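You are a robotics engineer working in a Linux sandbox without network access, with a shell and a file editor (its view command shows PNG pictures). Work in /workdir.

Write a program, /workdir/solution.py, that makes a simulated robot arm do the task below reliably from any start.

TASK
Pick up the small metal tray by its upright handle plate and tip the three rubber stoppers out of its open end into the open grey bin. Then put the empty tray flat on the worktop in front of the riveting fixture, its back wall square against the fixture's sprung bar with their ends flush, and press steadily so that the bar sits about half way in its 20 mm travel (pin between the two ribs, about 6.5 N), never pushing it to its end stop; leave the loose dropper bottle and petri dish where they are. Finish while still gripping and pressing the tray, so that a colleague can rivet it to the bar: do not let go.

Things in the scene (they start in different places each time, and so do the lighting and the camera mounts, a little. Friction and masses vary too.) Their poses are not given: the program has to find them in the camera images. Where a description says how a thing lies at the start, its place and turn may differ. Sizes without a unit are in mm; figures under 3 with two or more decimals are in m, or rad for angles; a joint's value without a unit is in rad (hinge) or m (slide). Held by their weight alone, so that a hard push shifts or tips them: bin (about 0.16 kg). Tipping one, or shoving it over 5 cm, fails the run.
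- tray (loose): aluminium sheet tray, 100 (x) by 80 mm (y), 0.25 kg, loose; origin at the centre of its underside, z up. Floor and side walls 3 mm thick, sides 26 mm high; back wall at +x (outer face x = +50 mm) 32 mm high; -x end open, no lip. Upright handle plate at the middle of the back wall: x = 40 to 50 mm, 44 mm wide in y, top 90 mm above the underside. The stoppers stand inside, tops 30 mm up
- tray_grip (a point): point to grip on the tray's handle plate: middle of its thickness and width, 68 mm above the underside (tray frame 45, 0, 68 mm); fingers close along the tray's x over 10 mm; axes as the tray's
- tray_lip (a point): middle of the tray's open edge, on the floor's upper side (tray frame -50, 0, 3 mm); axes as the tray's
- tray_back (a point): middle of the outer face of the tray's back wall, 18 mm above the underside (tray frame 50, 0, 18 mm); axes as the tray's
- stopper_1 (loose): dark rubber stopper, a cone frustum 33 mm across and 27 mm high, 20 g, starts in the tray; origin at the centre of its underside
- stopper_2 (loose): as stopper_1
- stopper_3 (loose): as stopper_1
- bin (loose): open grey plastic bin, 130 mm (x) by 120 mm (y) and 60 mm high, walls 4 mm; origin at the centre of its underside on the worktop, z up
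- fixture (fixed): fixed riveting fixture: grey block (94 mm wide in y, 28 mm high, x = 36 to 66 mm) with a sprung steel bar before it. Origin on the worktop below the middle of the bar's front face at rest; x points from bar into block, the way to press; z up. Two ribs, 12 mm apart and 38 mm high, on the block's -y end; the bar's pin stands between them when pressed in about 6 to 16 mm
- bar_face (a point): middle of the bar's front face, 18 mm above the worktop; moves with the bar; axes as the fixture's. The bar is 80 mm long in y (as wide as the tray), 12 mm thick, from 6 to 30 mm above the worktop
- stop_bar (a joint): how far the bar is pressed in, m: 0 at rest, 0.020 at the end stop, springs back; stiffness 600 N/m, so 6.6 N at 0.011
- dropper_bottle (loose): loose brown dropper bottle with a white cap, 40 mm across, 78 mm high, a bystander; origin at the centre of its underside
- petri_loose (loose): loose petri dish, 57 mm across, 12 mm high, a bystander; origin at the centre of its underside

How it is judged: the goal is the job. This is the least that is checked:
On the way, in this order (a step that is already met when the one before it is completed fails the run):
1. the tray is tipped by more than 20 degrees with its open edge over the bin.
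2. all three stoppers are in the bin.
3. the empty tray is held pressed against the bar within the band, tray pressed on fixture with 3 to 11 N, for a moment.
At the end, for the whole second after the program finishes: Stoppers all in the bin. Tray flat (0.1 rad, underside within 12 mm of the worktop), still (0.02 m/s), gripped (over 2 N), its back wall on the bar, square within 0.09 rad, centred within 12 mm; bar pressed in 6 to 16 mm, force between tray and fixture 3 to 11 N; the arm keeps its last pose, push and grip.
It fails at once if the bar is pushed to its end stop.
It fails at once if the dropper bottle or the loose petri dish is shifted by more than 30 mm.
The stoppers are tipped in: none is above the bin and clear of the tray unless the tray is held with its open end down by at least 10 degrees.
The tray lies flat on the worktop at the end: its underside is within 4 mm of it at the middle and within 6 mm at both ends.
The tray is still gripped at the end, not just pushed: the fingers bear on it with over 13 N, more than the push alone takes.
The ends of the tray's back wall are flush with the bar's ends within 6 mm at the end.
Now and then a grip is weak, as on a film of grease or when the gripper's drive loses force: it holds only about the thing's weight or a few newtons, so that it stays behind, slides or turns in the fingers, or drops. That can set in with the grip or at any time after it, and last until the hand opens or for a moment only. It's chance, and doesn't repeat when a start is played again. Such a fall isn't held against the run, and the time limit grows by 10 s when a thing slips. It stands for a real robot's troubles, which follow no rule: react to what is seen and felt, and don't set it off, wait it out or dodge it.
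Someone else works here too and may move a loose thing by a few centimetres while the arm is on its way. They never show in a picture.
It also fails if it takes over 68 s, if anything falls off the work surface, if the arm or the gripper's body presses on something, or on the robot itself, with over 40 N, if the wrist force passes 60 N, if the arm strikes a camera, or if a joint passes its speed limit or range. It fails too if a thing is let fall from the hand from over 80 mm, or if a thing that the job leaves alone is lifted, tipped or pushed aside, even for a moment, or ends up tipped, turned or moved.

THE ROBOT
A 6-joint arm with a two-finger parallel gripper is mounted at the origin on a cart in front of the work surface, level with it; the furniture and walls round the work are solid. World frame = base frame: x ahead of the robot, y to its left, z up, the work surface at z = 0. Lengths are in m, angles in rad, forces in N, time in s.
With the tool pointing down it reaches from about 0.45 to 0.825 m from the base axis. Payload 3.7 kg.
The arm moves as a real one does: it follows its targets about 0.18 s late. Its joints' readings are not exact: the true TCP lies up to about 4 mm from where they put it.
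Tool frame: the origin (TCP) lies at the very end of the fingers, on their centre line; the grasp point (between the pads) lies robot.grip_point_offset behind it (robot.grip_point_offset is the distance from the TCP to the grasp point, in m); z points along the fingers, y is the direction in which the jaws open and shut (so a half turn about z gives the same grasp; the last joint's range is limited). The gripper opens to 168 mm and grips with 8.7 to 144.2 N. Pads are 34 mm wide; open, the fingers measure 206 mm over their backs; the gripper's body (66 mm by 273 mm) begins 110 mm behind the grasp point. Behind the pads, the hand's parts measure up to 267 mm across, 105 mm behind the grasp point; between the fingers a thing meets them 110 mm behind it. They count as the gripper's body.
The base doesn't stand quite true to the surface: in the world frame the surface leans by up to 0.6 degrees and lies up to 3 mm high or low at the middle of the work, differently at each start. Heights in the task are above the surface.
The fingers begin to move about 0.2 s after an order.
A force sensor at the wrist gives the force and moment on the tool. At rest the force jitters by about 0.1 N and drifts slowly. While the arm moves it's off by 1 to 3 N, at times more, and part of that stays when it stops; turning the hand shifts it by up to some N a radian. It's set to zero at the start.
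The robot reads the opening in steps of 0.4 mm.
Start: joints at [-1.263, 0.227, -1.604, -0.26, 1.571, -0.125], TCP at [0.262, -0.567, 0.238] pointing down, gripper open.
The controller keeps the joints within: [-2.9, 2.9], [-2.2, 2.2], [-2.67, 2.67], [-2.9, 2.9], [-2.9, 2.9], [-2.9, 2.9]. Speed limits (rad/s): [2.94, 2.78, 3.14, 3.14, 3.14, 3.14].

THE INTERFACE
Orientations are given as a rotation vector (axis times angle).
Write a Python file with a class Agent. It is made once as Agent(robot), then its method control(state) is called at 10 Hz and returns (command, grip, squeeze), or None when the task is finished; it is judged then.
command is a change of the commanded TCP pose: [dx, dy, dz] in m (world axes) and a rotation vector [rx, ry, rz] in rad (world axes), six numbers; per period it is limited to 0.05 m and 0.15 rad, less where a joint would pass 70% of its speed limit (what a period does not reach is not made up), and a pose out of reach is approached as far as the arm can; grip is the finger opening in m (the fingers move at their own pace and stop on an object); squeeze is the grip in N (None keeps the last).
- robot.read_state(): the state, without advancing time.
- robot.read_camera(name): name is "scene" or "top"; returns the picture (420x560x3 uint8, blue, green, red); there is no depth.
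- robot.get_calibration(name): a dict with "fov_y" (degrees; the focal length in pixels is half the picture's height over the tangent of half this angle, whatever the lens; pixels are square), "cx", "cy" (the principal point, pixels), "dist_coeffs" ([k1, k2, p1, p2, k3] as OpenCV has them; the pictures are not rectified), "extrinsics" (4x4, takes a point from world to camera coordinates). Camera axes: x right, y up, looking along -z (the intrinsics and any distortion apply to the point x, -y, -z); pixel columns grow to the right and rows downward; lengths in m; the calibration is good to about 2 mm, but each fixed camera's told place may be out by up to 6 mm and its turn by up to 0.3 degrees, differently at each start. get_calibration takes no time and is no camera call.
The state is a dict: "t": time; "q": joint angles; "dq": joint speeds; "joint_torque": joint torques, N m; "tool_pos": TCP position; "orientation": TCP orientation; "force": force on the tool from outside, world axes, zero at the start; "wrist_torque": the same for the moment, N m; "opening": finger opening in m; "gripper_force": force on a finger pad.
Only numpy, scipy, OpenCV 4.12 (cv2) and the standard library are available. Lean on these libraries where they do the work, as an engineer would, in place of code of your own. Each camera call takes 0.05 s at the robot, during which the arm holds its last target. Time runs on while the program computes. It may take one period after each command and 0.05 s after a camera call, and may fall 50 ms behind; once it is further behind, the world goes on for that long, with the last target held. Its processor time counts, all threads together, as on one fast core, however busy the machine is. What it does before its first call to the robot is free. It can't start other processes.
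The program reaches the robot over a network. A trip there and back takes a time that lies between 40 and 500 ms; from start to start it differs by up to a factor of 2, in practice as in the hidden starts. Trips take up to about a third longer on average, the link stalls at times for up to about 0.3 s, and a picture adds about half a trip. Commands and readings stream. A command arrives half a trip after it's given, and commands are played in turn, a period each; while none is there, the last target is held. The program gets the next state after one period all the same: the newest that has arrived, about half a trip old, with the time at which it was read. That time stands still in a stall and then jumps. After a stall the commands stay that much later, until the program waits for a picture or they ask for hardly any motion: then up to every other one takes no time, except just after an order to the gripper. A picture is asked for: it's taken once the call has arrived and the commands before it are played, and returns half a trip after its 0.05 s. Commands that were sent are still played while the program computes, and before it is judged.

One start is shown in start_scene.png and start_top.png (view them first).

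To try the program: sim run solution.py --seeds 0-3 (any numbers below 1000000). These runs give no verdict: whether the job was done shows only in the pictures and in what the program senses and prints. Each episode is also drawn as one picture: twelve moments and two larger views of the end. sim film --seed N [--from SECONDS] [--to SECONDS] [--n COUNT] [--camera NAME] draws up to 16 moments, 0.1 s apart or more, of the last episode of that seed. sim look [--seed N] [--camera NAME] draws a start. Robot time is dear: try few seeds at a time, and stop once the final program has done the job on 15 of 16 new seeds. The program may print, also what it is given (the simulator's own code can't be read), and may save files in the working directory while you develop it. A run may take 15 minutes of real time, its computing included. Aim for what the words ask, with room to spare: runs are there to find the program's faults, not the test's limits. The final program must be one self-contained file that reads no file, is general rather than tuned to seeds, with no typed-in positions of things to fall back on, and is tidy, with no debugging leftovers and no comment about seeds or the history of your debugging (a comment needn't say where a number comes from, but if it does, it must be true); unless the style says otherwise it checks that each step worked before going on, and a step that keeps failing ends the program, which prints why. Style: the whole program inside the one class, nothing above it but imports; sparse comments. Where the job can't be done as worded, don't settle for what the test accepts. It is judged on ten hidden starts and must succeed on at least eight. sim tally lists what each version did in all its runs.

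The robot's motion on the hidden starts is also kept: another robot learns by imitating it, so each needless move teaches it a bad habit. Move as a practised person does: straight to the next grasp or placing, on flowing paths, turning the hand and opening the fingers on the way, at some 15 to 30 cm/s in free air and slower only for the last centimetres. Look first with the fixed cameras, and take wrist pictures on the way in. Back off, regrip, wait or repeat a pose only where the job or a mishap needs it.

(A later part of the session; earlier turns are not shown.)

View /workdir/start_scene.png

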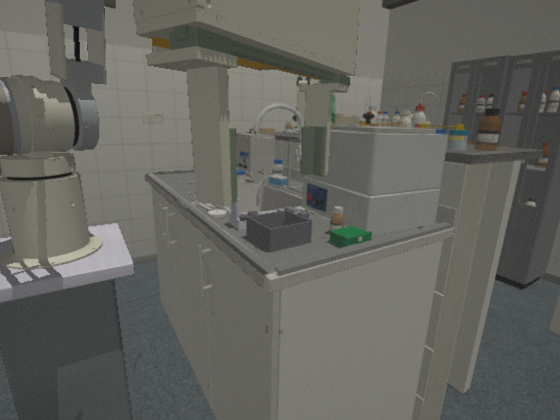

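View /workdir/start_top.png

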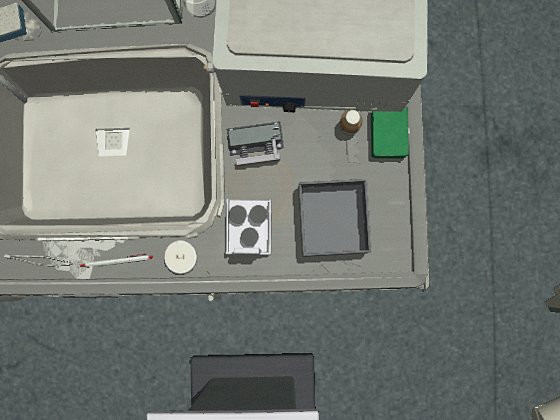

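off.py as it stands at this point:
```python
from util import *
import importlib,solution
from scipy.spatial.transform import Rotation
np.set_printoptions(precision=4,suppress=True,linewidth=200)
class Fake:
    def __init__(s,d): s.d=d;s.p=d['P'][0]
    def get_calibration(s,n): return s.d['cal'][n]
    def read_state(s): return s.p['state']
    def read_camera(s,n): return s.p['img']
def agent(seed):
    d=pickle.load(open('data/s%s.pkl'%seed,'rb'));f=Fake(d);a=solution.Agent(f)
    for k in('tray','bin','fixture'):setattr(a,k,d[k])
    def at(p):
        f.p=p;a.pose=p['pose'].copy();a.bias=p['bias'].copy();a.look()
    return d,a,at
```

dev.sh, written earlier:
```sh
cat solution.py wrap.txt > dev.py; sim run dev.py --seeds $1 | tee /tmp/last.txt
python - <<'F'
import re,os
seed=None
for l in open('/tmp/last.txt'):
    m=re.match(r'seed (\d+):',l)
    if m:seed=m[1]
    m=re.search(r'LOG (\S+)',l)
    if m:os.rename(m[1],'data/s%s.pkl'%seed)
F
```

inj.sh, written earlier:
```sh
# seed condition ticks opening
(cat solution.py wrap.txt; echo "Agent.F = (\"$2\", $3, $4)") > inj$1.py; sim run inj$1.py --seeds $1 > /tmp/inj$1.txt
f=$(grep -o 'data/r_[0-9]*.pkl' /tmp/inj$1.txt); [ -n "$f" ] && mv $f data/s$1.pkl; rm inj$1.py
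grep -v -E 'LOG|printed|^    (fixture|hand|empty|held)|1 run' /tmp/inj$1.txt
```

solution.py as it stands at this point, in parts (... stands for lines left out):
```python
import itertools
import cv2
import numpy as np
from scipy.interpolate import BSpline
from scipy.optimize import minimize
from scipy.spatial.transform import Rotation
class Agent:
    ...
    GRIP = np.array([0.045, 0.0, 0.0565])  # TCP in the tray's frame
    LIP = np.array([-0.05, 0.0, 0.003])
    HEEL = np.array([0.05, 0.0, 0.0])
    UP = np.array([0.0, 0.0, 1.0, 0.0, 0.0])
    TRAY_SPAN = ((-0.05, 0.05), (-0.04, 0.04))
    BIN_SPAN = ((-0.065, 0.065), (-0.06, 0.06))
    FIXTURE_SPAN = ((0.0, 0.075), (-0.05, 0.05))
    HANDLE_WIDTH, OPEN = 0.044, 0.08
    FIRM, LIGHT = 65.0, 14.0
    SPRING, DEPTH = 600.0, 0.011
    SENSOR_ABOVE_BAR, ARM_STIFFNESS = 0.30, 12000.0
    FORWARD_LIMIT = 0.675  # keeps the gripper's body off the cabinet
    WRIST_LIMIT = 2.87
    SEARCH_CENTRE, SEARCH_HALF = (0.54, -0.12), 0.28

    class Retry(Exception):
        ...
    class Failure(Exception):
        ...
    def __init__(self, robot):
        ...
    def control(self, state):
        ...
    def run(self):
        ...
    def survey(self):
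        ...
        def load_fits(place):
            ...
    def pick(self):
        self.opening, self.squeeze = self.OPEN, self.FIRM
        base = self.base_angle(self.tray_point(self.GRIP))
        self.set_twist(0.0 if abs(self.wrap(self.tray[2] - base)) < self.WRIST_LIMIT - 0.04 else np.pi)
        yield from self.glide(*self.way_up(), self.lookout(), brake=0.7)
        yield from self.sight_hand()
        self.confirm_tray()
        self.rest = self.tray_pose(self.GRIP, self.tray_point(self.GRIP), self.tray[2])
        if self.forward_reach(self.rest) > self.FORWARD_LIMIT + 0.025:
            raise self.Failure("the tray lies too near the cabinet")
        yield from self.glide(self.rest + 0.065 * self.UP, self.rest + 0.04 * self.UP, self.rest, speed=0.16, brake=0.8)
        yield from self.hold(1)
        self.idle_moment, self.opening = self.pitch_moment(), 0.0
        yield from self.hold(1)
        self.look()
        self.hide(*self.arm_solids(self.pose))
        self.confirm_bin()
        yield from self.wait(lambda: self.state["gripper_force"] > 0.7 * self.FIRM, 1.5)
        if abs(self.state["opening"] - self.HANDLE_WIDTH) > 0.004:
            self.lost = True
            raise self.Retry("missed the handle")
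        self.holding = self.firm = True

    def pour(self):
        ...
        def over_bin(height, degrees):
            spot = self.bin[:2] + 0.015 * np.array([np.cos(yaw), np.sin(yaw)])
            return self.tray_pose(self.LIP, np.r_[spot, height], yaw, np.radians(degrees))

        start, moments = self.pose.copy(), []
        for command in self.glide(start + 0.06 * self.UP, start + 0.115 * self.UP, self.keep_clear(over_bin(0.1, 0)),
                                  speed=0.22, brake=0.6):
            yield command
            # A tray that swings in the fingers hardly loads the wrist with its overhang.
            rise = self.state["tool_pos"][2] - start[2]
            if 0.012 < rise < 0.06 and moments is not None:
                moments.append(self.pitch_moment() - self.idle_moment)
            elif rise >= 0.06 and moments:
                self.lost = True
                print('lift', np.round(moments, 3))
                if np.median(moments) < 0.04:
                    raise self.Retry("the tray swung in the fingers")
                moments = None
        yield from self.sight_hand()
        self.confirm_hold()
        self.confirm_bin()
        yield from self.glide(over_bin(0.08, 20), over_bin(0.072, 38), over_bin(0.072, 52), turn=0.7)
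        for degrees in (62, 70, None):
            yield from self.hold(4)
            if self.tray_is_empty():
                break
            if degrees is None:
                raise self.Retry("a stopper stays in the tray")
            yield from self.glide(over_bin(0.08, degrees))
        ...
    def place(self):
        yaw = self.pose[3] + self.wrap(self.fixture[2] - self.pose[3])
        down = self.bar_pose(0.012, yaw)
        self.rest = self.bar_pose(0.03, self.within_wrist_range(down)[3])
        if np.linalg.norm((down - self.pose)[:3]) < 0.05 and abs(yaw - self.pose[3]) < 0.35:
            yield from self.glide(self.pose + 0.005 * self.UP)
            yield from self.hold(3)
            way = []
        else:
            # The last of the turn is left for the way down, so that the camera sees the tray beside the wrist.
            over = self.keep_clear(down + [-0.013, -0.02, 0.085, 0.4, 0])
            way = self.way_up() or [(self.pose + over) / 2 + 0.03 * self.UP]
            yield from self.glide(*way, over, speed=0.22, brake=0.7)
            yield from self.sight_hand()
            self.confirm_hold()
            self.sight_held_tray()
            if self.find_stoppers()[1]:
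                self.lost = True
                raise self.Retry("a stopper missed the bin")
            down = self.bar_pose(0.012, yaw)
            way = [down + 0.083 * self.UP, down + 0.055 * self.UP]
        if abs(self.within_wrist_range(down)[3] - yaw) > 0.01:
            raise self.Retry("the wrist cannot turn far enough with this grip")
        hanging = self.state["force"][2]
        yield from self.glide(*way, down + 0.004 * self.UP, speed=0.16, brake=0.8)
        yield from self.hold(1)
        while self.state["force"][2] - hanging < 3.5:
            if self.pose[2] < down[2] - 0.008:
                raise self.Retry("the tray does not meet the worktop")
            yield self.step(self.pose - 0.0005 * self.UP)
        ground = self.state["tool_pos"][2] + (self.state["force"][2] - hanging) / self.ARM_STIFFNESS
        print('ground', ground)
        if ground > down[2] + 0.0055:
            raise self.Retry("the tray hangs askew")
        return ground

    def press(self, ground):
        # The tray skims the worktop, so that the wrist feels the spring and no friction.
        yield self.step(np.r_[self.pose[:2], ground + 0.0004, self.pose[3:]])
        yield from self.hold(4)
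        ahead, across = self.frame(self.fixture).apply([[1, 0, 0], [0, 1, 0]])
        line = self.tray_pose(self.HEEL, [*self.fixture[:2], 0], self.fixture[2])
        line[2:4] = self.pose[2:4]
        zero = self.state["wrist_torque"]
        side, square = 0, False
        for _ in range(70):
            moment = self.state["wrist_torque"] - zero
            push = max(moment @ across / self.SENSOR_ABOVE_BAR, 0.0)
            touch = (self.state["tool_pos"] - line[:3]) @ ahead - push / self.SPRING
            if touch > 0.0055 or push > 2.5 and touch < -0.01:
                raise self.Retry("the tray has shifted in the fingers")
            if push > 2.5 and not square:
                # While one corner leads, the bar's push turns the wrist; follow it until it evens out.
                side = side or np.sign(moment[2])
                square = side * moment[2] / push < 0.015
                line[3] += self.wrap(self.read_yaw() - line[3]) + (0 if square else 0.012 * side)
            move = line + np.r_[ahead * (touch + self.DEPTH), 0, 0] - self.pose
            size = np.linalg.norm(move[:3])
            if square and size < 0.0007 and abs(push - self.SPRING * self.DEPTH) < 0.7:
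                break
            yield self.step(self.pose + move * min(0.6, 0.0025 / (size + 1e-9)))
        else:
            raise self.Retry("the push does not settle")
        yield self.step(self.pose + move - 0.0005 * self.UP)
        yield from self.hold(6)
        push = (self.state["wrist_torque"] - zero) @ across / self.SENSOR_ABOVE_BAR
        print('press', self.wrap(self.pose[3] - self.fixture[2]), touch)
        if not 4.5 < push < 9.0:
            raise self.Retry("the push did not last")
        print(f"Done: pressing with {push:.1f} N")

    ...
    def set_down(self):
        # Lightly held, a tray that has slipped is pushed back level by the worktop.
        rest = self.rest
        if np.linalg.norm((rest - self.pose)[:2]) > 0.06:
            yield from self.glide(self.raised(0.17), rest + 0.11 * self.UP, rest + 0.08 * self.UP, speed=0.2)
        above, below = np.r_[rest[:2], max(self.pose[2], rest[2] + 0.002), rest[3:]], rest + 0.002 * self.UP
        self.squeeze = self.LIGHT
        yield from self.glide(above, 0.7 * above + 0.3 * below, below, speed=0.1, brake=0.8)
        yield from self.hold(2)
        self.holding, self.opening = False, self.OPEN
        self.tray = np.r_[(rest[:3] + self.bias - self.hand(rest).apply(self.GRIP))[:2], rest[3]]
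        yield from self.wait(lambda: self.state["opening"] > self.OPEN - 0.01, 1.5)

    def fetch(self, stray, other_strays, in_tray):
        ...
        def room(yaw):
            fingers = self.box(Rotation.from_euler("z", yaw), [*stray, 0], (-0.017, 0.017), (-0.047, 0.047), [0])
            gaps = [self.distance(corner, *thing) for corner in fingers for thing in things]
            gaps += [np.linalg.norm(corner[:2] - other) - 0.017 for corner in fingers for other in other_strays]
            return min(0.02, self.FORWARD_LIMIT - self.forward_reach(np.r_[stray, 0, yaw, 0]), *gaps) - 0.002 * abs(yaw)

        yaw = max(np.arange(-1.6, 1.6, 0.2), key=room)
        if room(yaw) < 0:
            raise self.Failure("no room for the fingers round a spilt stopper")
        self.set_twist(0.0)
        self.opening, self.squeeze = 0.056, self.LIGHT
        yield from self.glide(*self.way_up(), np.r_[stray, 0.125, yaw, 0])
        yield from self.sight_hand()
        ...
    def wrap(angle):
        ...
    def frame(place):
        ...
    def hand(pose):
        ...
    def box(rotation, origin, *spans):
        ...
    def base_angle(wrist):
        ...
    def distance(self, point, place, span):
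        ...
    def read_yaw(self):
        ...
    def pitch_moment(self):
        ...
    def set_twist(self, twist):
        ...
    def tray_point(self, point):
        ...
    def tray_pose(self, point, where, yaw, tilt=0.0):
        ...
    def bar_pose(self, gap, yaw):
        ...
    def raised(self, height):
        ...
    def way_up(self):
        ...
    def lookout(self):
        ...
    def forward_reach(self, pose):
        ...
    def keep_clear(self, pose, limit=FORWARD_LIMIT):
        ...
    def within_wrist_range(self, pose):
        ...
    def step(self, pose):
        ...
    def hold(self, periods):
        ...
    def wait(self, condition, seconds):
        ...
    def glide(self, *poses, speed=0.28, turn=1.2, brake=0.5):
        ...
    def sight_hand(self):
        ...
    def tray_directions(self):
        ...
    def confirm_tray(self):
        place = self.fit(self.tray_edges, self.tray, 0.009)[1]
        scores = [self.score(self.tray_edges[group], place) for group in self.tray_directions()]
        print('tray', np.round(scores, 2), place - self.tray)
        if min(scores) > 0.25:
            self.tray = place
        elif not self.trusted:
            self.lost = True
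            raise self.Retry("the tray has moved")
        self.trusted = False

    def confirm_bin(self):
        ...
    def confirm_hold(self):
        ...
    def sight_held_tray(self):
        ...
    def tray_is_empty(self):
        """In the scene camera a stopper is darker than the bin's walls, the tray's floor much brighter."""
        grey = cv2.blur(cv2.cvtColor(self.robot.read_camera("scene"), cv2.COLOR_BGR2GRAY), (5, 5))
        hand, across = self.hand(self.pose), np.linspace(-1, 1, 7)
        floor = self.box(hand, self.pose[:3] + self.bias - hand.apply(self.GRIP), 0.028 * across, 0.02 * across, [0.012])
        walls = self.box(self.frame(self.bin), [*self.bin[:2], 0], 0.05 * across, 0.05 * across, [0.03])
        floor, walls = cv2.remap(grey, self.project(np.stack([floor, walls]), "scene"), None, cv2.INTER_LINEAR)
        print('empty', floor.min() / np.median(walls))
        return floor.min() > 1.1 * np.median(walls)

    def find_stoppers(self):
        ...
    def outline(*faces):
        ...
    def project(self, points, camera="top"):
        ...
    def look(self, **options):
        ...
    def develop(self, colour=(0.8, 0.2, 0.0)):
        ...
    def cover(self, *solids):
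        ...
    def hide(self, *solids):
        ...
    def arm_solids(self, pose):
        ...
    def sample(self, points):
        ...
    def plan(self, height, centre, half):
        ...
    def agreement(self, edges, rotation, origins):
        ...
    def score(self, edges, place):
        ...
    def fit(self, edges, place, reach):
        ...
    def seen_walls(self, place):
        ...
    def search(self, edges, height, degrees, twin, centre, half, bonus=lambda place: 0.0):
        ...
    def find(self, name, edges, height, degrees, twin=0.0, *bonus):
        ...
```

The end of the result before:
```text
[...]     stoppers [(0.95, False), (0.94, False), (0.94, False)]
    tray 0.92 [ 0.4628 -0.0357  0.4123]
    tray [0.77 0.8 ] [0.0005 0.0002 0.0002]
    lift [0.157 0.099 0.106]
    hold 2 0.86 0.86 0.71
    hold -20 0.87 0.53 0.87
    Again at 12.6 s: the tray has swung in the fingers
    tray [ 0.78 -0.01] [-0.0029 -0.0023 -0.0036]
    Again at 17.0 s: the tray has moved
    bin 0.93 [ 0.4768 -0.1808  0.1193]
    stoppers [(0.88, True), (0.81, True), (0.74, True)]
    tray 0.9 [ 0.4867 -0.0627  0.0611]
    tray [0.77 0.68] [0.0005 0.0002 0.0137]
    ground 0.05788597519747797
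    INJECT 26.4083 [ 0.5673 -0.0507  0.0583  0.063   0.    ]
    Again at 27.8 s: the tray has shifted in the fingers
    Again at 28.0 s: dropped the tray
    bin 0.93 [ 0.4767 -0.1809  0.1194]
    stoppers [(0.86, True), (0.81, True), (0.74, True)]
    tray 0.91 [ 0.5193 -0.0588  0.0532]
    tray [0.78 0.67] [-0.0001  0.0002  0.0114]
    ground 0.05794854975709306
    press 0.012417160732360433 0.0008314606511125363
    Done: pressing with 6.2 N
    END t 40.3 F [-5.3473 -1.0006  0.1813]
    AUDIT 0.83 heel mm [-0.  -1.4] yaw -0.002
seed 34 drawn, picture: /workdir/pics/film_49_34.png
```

```bash
cd /workdir; python - <<'E'
from off import *
np.set_printoptions(precision=3,suppress=True,linewidth=200)
for seed,t0 in((20,4),):
  d,a,at=agent(seed);print(seed);L=d['L']
  i0=next(i for i,l in enumerate(L) if l[1]['gripper_force']>5 and l[1]['t']>t0)
  for l in L[i0-2:i0+11]:
    s=l[1];print(round(s['t'],2),(s['tool_pos']-L[i0][0][:3])*1e3,s['force'].round(1),s['wrist_torque'].round(2),round(s['opening'],4),round(s['gripper_force'],1),l[3])
for seed,t0,t1 in((20,15.8,18),(26,15,17)):
  d,a,at=agent(seed);print(seed)
  for l in d['L']:
    s=l[1]
    if t0<s['t']<t1:print(round(s['t'],2),s['tool_pos']*1e3,s['force'].round(1),s['wrist_torque'].round(2),round(s['gripper_force'],1),l[3])
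E
sim film --seed 20 --from 10 --to 12.5 --n 4; sim film --seed 20 --from 26.5 --to 32 --n 2 --camera top
```

```text
20
4.93 [ 0.063 -0.362 -1.506] [0.8 0.2 0.2] [ 0.01  0.01 -0.02] 0.08 0.0 65.0
5.29 [ 0.405 -0.496 -1.979] [ 0.5 -0.   0.5] [ 0.    0.02 -0.01] 0.058 0.0 65.0
5.4 [ 0.163 -0.645 -2.221] [-1.8  0.2  4.2] [ 0.01  0.59 -0.02] 0.0434 65.1 65.0
5.5 [ 0.179 -0.656 -2.228] [-2.8  0.4  5.8] [0.06 1.   0.  ] 0.0434 65.0 65.0
5.59 [ 0.09  -0.595 -2.259] [1.8 0.  0. ] [-0.03 -0.47 -0.01] 0.0434 58.7 65.0
5.7 [-1.707  0.102 -1.801] [ 0.1  0.7 -3.5] [ 0.06 -0.06 -0.02] 0.0438 46.6 65.0
5.8 [-2.125  0.345  3.479] [ 0.4  0.8 -3.8] [ 0.06  0.   -0.  ] 0.0438 46.5 65.0
5.89 [-1.553  0.123 12.702] [ 1.2  1.1 -4.1] [-0.06 -0.04 -0.01] 0.0434 65.0 65.0
6.0 [-1.234 -0.001 27.55 ] [ 0.1  0.7 -3.8] [-0.07 -0.01 -0.03] 0.0434 65.0 65.0
6.1 [-0.713 -0.204 45.477] [ 0.5  1.  -4.9] [-0.08 -0.01 -0.01] 0.0434 65.0 65.0
6.2 [ 0.636 -0.723 66.176] [ 1.  -0.5 -1.3] [-0.06  0.04 -0.02] 0.0434 65.0 65.0
6.3 [ 3.537 -2.066 84.749] [-0.8  1.5  0.8] [-0.    0.04 -0.02] 0.0434 65.0 65.0
6.4 [ 6.842 -4.584 94.816] [ 0.2  0.9 -1.3] [-0.04  0.   -0.02] 0.0434 65.0 65.0
20
15.82 [ 584.072 -125.458  114.696] [-0.5  0.1 -3.2] [ 0.03 -0.02 -0.03] 65.0 65.0
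15.93 [ 583.69  -125.03   101.792] [-0.8  0.2 -2.4] [-0.02 -0.01 -0.02] 65.0 65.0
16.02 [ 583.516 -124.983   90.706] [-1.2 -0.9 -3.6] [-0.01 -0.01 -0.02] 65.0 65.0
16.12 [ 583.461 -124.989   81.503] [-1.4 -0.8 -3.4] [-0.01 -0.03 -0.01] 65.0 65.0
16.22 [ 583.301 -124.935   74.555] [-1.  -0.7 -3.3] [-0.01 -0.01 -0.  ] 65.0 65.0
16.32 [ 583.162 -124.887   68.335] [-2.  -1.4 -2.3] [-0.02 -0.01 -0.02] 65.0 65.0
16.43 [ 583.115 -124.874   64.498] [-1.4 -1.8 -2.5] [-0.03 -0.02 -0.03] 65.0 65.0
16.52 [ 583.554 -124.999   62.918] [ 0.  -0.3  2.1] [ 0.4  -0.17 -0.14] 65.0 14.0
16.62 [ 583.844 -125.172   62.414] [-0.6 -1.5 -0.1] [-0.05 -0.05 -0.01] 13.7 14.0
16.73 [ 583.437 -125.068   61.693] [ 0.5 -1.2  0.8] [-0.11 -0.3   0.01] 14.0 14.0
16.82 [ 582.338 -124.711   60.779] [ 1.  -0.9  1. ] [-0.07 -0.35  0.  ] 14.0 14.0
16.93 [ 579.352 -124.479   59.739] [ 1.  -1.6  1. ] [-0.01 -0.35  0.  ] 14.0 14.0
17.02 [ 575.429 -124.944   59.898] [ 0.3 -0.4  0.9] [ 0.03 -0.28 -0.01] 14.0 14.0
17.12 [ 571.244 -125.567   60.309] [-1.  -1.5 -0.9] [-0.01 -0.09 -0.01] 14.0 14.0
17.23 [ 567.889 -126.043   60.438] [-1.  -1.1 -1.3] [-0.04 -0.01 -0.02] 14.0 14.0
17.32 [ 566.145 -126.325   60.229] [-0.7 -1.6 -0.5] [-0.02 -0.11 -0.01] 14.0 14.0
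17.43 [ 565.698 -126.413   59.906] [ 0.3 -1.3  0.5] [ 0.05 -0.28 -0.03] 14.0 14.0
17.52 [ 565.638 -126.396   59.835] [ 0.3 -1.1  1.1] [ 0.01 -0.35 -0.02] 14.0 14.0
17.62 [ 565.561 -126.374   59.763] [ 0.8 -1.1  1.4] [-0.06 -0.4  -0.  ] 14.0 14.0
17.73 [ 565.385 -126.322   59.611] [-1.8 -1.3  0.2] [-0.02  0.08 -0.02] 0.0 14.0
17.82 [ 564.98  -126.256   59.155] [-1.6 -1.4 -0.1] [ 0.    0.05 -0.02] 0.0 14.0
17.93 [ 564.867 -126.265   58.963] [-1.1 -1.3  0.2] [-0.02  0.04 -0.01] 0.0 65.0
26
15.04 [591.204 -36.479 126.61 ] [ 1.1 -0.  -1.5] [ 0.08 -0.11 -0.  ] 65.0 65.0
15.14 [591.36  -35.272 113.777] [-0.1 -0.1 -2.4] [ 0.04 -0.04 -0.02] 65.0 65.0
15.25 [590.947 -35.035 100.055] [-0.1  0.5 -3.9] [ 0.   -0.02 -0.02] 65.0 65.0
15.34 [590.834 -35.019  90.154] [-0.  -0.1 -4.2] [-0.   -0.04 -0.02] 65.0 65.0
15.45 [590.697 -35.     80.593] [ 0.5  0.4 -2.8] [ 0.   -0.01 -0.02] 65.0 65.0
15.54 [590.647 -34.993  74.251] [-0.1 -0.2 -2.8] [-0.01 -0.01 -0.02] 65.0 65.0
15.65 [590.782 -35.027  68.597] [ 2.2 -0.4  2.8] [-0.12 -0.46  0.01] 65.0 65.0
15.75 [592.442 -35.355  66.567] [ 5.7 -0.7  8.9] [-0.1  -0.9  -0.02] 65.0 14.0
15.85 [592.591 -35.4    64.861] [ 1.3 -0.   0.1] [-0.11 -0.35  0.  ] 14.0 14.0
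15.94 [590.672 -35.031  62.449] [ 1.2  0.4 -0.9] [-0.05 -0.28 -0.02] 14.0 14.0
16.05 [589.024 -34.713  61.244] [ 2.3  0.3 -0.3] [-0.08 -0.38  0.  ] 14.0 14.0
16.15 [586.04  -34.133  60.685] [ 2.4 -0.2 -0.2] [-0.06 -0.37  0.  ] 14.0 14.0
16.25 [582.04  -33.358  60.96 ] [ 1.5 -0.4 -0.5] [-0.03 -0.26 -0.01] 14.0 14.0
16.35 [577.962 -32.761  61.301] [ 1.1  0.6 -1.7] [ 0.01 -0.12 -0.02] 14.0 14.0
16.44 [575.173 -32.529  61.367] [ 0.5  0.8 -1.6] [ 0.02 -0.08 -0.03] 14.0 14.0
16.54 [573.843 -32.518  60.978] [ 1.   0.  -0.2] [ 0.02 -0.27 -0.03] 14.0 14.0
16.65 [573.528 -32.596  60.659] [1.6 0.5 0.4] [ 0.03 -0.33 -0.03] 14.0 14.0
16.74 [573.291 -32.602  60.303] [ 1.4 -0.1 -0.3] [-0.05 -0.32 -0.01] 14.0 14.0
16.85 [572.965 -32.566  59.822] [ 1.4  0.3 -0.3] [-0.05 -0.3  -0.01] 14.0 14.0
16.94 [572.81  -32.541  59.6  ] [-0.2  0.3  0.3] [ 0.01  0.   -0.03] 0.1 14.0
picture: /workdir/pics/part_2_20.png
picture: /workdir/pics/part_3_20.png
```

View /workdir/pics/part_2_20.png

View /workdir/pics/part_3_20.png

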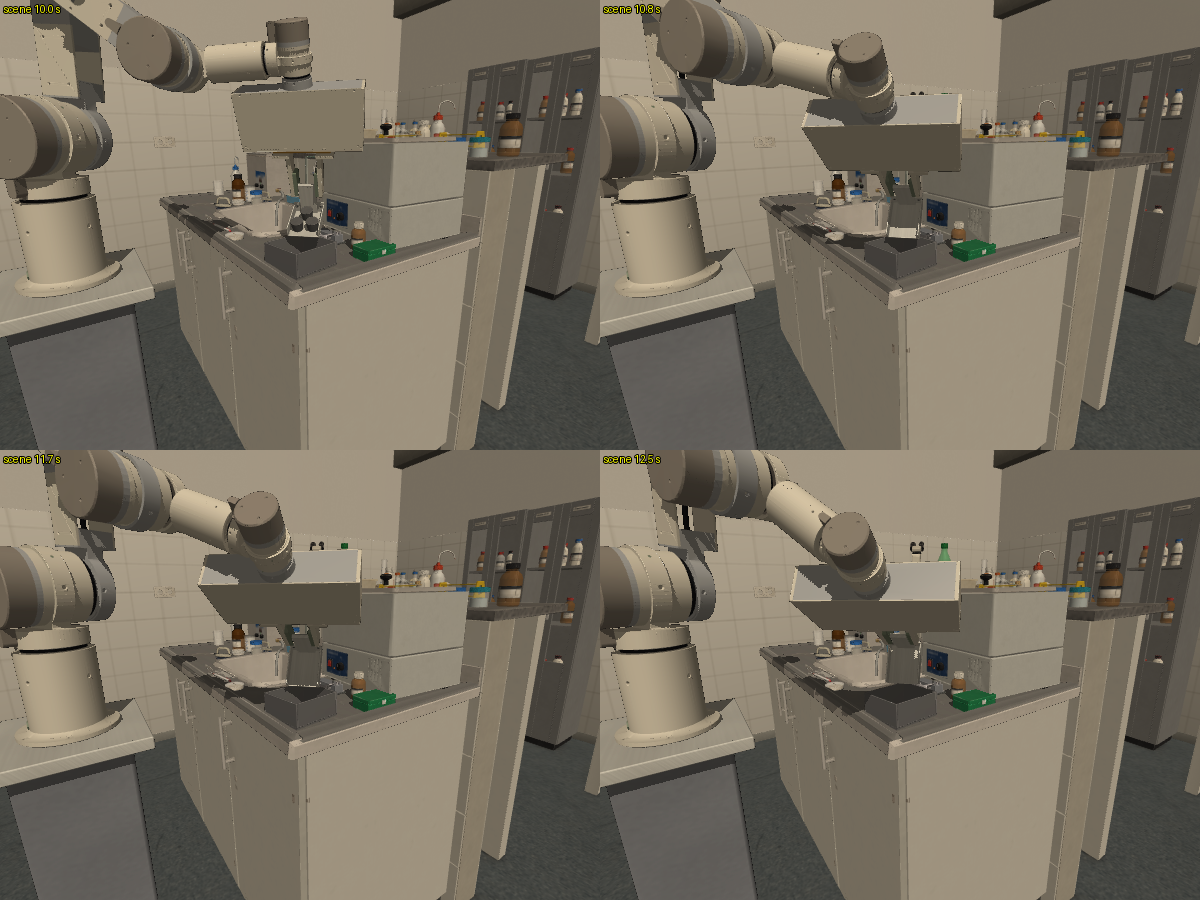

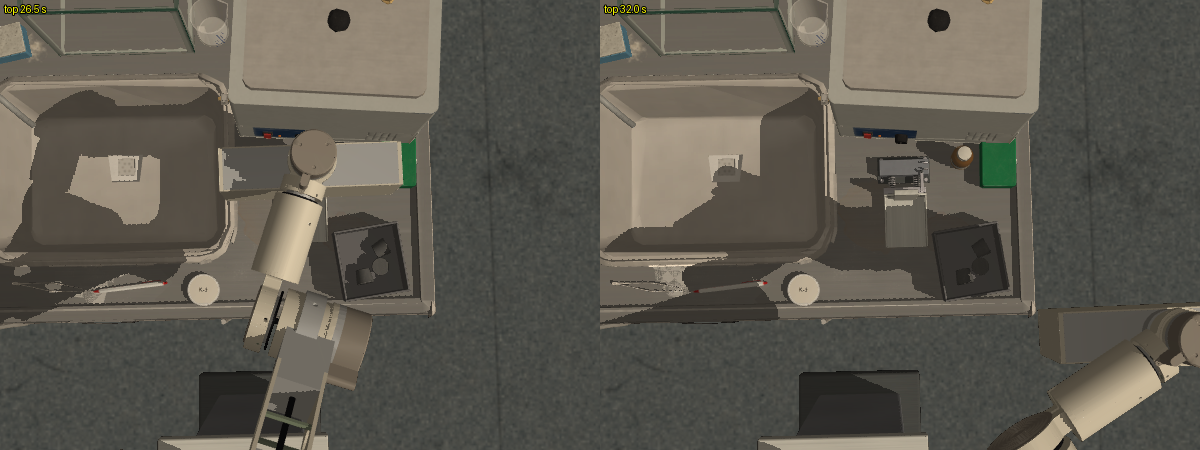

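```bash
cd /workdir; python - <<'E'
s=open('solution.py').read()
def rep(a,b):
    global s
    assert s.count(a)==1,a
    s=s.replace(a,b)
rep("FIRM, LIGHT = 65.0, 14.0","FIRM, LIGHT = 100.0, 16.0")
rep("floor.min() > 1.1 * np","floor.min() > 0.97 * np")
rep('''            if degrees is None:
''','''            if degrees is None:
                self.loaded = False  # the survey will tell
''')
a=s.index('        hanging = self.state["force"][2]');b=s.index("        ahead, across = self.frame(self.fixture)")
s=s[:a]+'''        # Lightly held, a tray that has slipped a little is pushed back level by the worktop.
        self.squeeze, self.firm = self.LIGHT, False
        hanging = self.state["force"][2]
        yield from self.glide(*way, down + 0.0035 * self.UP, speed=0.16, brake=0.8)
        yield from self.hold(1)
        while (load := self.state["force"][2] - hanging) < 6.5:
            if self.pose[2] < down[2] - 0.008:
                raise self.Retry("the tray does not meet the worktop")
            yield self.step(self.pose - 0.0004 * self.UP)
        print('ground', self.state["tool_pos"][2] + load / self.ARM_STIFFNESS, load)
        return self.state["tool_pos"][2] + load / self.ARM_STIFFNESS

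    def press(self, ground):
        # The tray skims the worktop, so that the wrist feels the spring and no friction.
        yield self.step(np.r_[self.pose[:2], ground + 0.0002, self.pose[3:]])
        self.squeeze = self.FIRM
        yield from self.hold(3)
        yield from self.wait(lambda: self.state["gripper_force"] > 0.7 * self.FIRM, 1.0)
        self.firm = True
'''+s[b:]
rep("        # Lightly held, a tray that has slipped is pushed back level by the worktop.\n        rest","        rest")
rep("side, square = 0, False","side, square, latest = 0, False, 0.0065")
rep('''            if touch > 0.0055 or push > 2.5 and touch < -0.01:
''','''            if push > 2.5:
                latest = min(latest, touch + 0.0035)
            if touch > latest or push > 2.5 and touch < -0.01:
''')
rep('''        place = self.fit(self.tray_edges, self.tray, 0.009)[1]
        scores = [self.score(self.tray_edges[group], place) for group in self.tray_directions()]
        print('tray', np.round(scores, 2), place - self.tray)
        if min(scores) > 0.25:
            self.tray = place
        elif not self.trusted:
            self.lost = True
            raise self.Retry("the tray has moved")
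        self.trusted = False
''','''        trusted, self.trusted = self.trusted, False
        for reach, needed in ((0.009, 0.3), (0.03, 0.6)):
            place = self.fit(self.tray_edges, self.tray, reach)[1]
            print('tray', np.round([self.score(self.tray_edges[group], place) for group in self.tray_directions()], 2), place - self.tray)
            if all(self.score(self.tray_edges[group], place) > needed for group in self.tray_directions()):
                self.tray = place
                return
            if trusted:
                return
        self.lost = True
        raise self.Retry("the tray has moved")
''')
rep('''            raise self.Failure("the tray lies too near the cabinet")
''','''            raise self.Failure("the tray lies too near the cabinet")
        self.confirm_bin()
        fingers = self.box(self.frame(self.tray), self.tray_point(self.GRIP), (-0.017, 0.017), (-0.059, 0.059), [0])
        room = min(self.distance(corner, self.bin, self.BIN_SPAN) for corner in fingers)
        self.opening = np.clip(self.OPEN + 2 * (room - 0.007), 0.056, self.OPEN)
''')
rep('''            return min(0.02, self.FORWARD_LIMIT - self.forward_reach(np.r_[stray, 0, yaw, 0]), *gaps) - 0.002 * abs(yaw)

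        yaw = max(np.arange(-1.6, 1.6, 0.2), key=room)
''','''            return min(0.02, self.FORWARD_LIMIT - self.forward_reach(np.r_[stray, 0, yaw, 0]), *gaps)

        def brightness(yaw):
            # The petri dish shows as a bright patch.
            strip = self.box(Rotation.from_euler("z", yaw), [*stray, 0], (-0.02, 0, 0.02), (-0.05, -0.035, 0.035, 0.05), [0.01])
            return self.sample(strip[None])[..., 3].max()

        yaw = max(np.arange(-1.6, 1.6, 0.2), key=lambda yaw: room(yaw) - 0.03 * brightness(yaw) - 0.002 * abs(yaw))
''')
open('solution.py','w').write(s)
E
bash inj.sh 32 "s.pose[4]>.45" 1 .0445
bash inj.sh 35 "s.pose[2]>.155 and s.pose[1]<-.13" 6 .047
bash dev.sh 36-43 | grep -v -E 'drawn|LOG|printed|^    (bin 0.9. |fixture|hand|stoppers .*False.*False)'
```

```text
seed 32: ran (29.82 s, 0.8 s of it while the program computed)
  peaks (forces smoothed over 0.04 s; joint_speed as a share of its limit): {'wrist_N': 23.64, 'joint_speed': 0.39}
    bin 0.97 [ 0.5156 -0.2428  0.0473]
    stoppers [(0.95, False), (0.94, False), (0.94, False)]
    tray 0.81 [ 0.4727 -0.0877 -0.2814]
    tray [0.76 0.59] [ 0.0002  0.0002 -0.0095]
    lift [0.11  0.082 0.072]
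    hold 0 0.79 0.79 0.55
    INJECT 9.1583 [ 0.5647 -0.1977  0.1662  0.8298  0.4587]
    hold -24 0.83 0.53 0.83
    Again at 12.9 s: the tray has swung in the fingers
    tray [ 0.7  -0.01] [-0.006   0.0001 -0.0202]
    tray [0.7  0.66] [-0.0126  0.0007 -0.0186]
    ground 0.057962015213126016 8.00998680661168
    press 0.006799297964606321 0.0018907425665222865
    Done: pressing with 6.2 N
    END t 24.8 F [-5.9987  0.2316  1.2722]
    AUDIT 0.71 heel mm [-0.4  0.9] yaw 0.004
seed 32 drawn, picture: /workdir/pics/film_50_32.png
seed 35: ran (40.82 s, 1.3 s of it while the program computed)
  peaks (forces smoothed over 0.04 s; joint_speed as a share of its limit): {'wrist_N': 11.23, 'joint_speed': 0.38}; upsets: ['bin was moved 22 mm at 1.7 s']
    bin 0.95 [ 0.4992 -0.2896  0.1228]
    stoppers [(0.93, False), (0.92, False), (0.89, False)]
    tray 0.86 [ 0.5188 -0.14   -1.4199]
    tray [0.75 0.79] [ 0.0001  0.0001 -0.0071]
    bin 0.9441611655860269 [ 0.0035 -0.0218 -0.0031]
    INJECT 6.175 [ 0.5276 -0.1899  0.1554 -1.2769  0.    ]
    lift [0.122 0.108 0.101]
    Again at 7.2 s: dropped the tray
    bin 0.95 [ 0.5026 -0.3125  0.1133]
    stoppers [(0.87, False), (0.84, False), (0.71, False)]
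    tray 0.82 [ 0.5159 -0.1553 -1.2382]
    tray [0.76 0.77] [0.0002 0.001  0.0036]
    lift [0.09  0.099 0.076]
    hold 0 0.85 0.85 0.45
    hold -4 0.86 0.86 0.48
    stoppers [(0.81, True)]
    ground 0.05871101267336193 8.374337193816158
    Again at 25.6 s: the tray has shifted in the fingers
    tray [0.77 0.71] [-0.0083 -0.0015  0.0093]
    ground 0.058396998987393624 8.498476304893657
    press 0.006914508891209703 -0.0002998723980979501
    Done: pressing with 6.1 N
    END t 36.0 F [-5.573  -0.1781 -0.0243]
    AUDIT 0.9 heel mm [-0.1  1.1] yaw 0.007
seed 35 drawn, picture: /workdir/pics/film_51_35.png
seed 36: ran (23.84 s, 0.78 s of it while the program computed)
  peaks (forces smoothed over 0.04 s; joint_speed as a share of its limit): {'wrist_N': 10.79, 'joint_speed': 0.36}
    tray 0.87 [ 0.4595 -0.0965  1.2488]
    tray [0.83 0.75] [ 0.0002 -0.0001 -0.0039]
    lift [0.083 0.096 0.081]
    hold -2 0.86 0.86 0.48
    empty 1.8115942028985508
    hold -2 0.86 0.86 0.61
    held 0.87 -0.0011
    stoppers [(0.86, True), (0.85, True), (0.71, True)]
    ground 0.057127288649164464 7.783978873703902
    press 0.006675140197154317 -0.0005346322598045496
    Done: pressing with 6.2 N
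    END t 19.0 F [-6.0016  0.325   0.8166]
    AUDIT 0.76 heel mm [0.3 0. ] yaw -0.012
seed 37: ran (28.04 s, 0.82 s of it while the program computed)
  peaks (forces smoothed over 0.04 s; joint_speed as a share of its limit): {'wrist_N': 18.36, 'joint_speed': 0.33}
    tray 0.89 [ 0.4711 -0.1194  0.2778]
    tray [0.76 0.7 ] [-0.0001 -0.0003 -0.0042]
    Again at 6.2 s: the grip is weak
    tray [0.74 0.68] [ 0.0029 -0.0007 -0.0167]
    lift [0.112 0.085 0.072]
    hold 2 0.83 0.83 0.44
    empty 1.5308641975308641
    hold -2 0.82 0.82 0.58
    held 0.83 -0.0013
    stoppers [(0.87, True), (0.83, True), (0.83, True)]
    ground 0.057449080323327684 10.165588437665125
    press 0.0031456277152090983 0.0014675304187143617
    Done: pressing with 6.2 N
    END t 23.1 F [-5.4729 -2.1792  1.6821]
    AUDIT 0.8 heel mm [-0.7  1. ] yaw -0.01
seed 38: ran (23.8 s, 0.87 s of it while the program computed)
  peaks (forces smoothed over 0.04 s; joint_speed as a share of its limit): {'wrist_N': 14.01, 'joint_speed': 0.36}; upsets: ['bin was moved 34 mm at 1.8 s']
    tray 0.84 [ 0.4649 -0.1145 -0.5162]
    tray [0.68 0.66] [ 0.0008 -0.0003 -0.0008]
    bin 0.9514630795409713 [ 0.005  -0.0334 -0.0027]
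    lift [0.174 0.134 0.115]
    hold 6 0.84 0.84 0.47
    empty 2.0161290322580645
    hold 4 0.69 0.69 0.4
    held 0.71 -0.0023
    stoppers [(0.94, True), (0.87, True), (0.84, True)]
    ground 0.058473438450713046 7.078126431540095
    press -0.003041316933120708 0.0013684415763826514
    Done: pressing with 6.2 N
    END t 18.8 F [-6.128  -0.4571  0.4559]
    AUDIT 0.73 heel mm [-0.6  1.2] yaw -0.01
seed 39: ran (23.97 s, 0.82 s of it while the program computed)
  peaks (forces smoothed over 0.04 s; joint_speed as a share of its limit): {'wrist_N': 9.61, 'joint_speed': 0.42}
    tray 0.9 [ 0.4769 -0.0679  1.5421]
    tray [0.86 0.79] [ 0.0004  0.0009 -0.0088]
    lift [0.086 0.094 0.086]
    hold 4 0.89 0.89 0.73
    empty 1.9275362318840579
    hold 10 0.87 0.83 0.74
    held 0.87 -0.0027
    stoppers [(0.96, True), (0.87, True)]
    ground 0.059704850013285266 8.478647242227142
    press 0.017074588652287837 -0.00283016782499759
    Done: pressing with 6.2 N
    END t 19.0 F [-6.3767  0.3608  0.2758]
    AUDIT 0.75 heel mm [-0.2  1.1] yaw 0.013
seed 40: ran (24.07 s, 0.83 s of it while the program computed)
  peaks (forces smoothed over 0.04 s; joint_speed as a share of its limit): {'wrist_N': 11.04, 'joint_speed': 0.4}
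    tray 0.84 [ 0.4753 -0.0956 -1.507 ]
    tray [0.71 0.78] [-0.0001 -0.0009  0.0009]
    lift [0.109 0.061 0.08 ]
    hold 4 0.8 0.8 0.67
    empty 1.608695652173913
    hold -2 0.82 0.82 0.61
    held 0.84 -0.0038
    stoppers [(0.84, True), (0.83, True), (0.82, True)]
    ground 0.057748993407337586 6.556015511868504
    press 0.0001683400871614893 0.0038087804445459724
    Done: pressing with 6.3 N
    END t 19.0 F [-6.3887  0.173   0.8756]
    AUDIT 0.71 heel mm [ 0.9 -0.2] yaw 0.002
seed 41: ran (22.81 s, 0.87 s of it while the program computed)
  peaks (forces smoothed over 0.04 s; joint_speed as a share of its limit): {'wrist_N': 12.01, 'joint_speed': 0.31}; upsets: ['bin was moved 15 mm at 2.0 s']
    tray 0.82 [ 0.4545 -0.1301  0.9968]
    tray [0.79 0.8 ] [-0.0004 -0.0002 -0.0023]
    bin 0.9461491489415353 [ 0.0012 -0.0146  0.002 ]
    lift [0.077 0.065 0.065]
    hold 8 0.8 0.79 0.41
    empty 1.7419354838709677
    hold 2 0.84 0.84 0.55
    held 0.85 -0.0002
    stoppers [(0.93, True), (0.76, True), (0.74, True)]
    ground 0.060611124229353185 10.668533173131559
    press 0.0038091640558963746 -0.0017177545132417375
    Done: pressing with 6.1 N
    END t 17.9 F [-5.8948 -1.7314  1.3633]
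    AUDIT 0.72 heel mm [-0.3  0.5] yaw 0.003
seed 42: ran (36.78 s, 1.22 s of it while the program computed)
  peaks (forces smoothed over 0.04 s; joint_speed as a share of its limit): {'wrist_N': 18.12, 'joint_speed': 0.38}
    tray 0.85 [ 0.4947 -0.031   2.2589]
    tray [0.83 0.79] [-0.      0.0003 -0.0048]
    lift [0.026 0.053 0.053]
    Again at 8.4 s: the grip is weak
    tray 0.84 [ 0.4979 -0.0311  2.2451]
    tray [0.83 0.79] [ 0.0001  0.0002 -0.0077]
    lift [0.046 0.048 0.059]
    hold 0 0.84 0.84 0.69
    empty 1.8
    hold 2 0.72 0.72 0.37
    held 0.72 0.0037
    stoppers [(0.84, True), (0.73, True), (0.71, True)]
    ground 0.05996902566425741 8.044984614227774
    press 0.01208118906378619 -0.005175809965973011
    Done: pressing with 6.3 N
    END t 31.8 F [-5.8721 -0.445   0.485 ]
    AUDIT 0.73 heel mm [ 0.1 -3.5] yaw 0.007
seed 43: ran (25.43 s, 0.83 s of it while the program computed)
  peaks (forces smoothed over 0.04 s; joint_speed as a share of its limit): {'wrist_N': 11.74, 'joint_speed': 0.38}
    tray 0.81 [ 0.4846 -0.0909  3.7364]
    tray [0.81 0.8 ] [0.0002 0.     0.0064]
    lift [0.036 0.076 0.087]
    hold 4 0.82 0.82 0.4
    empty 1.4743589743589745
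    hold 4 0.85 0.85 0.7
    held 0.85 -0.0011
    stoppers [(0.89, True), (0.84, True), (0.78, True)]
    ground 0.05829927465474331 7.097320727237033
    press -0.006866426508486345 -0.0018066968979924374
    Done: pressing with 6.3 N
    END t 20.3 F [-6.8941  0.6529  0.3179]
    AUDIT 0.82 heel mm [-0.5  1.1] yaw 0.014
8 run
```

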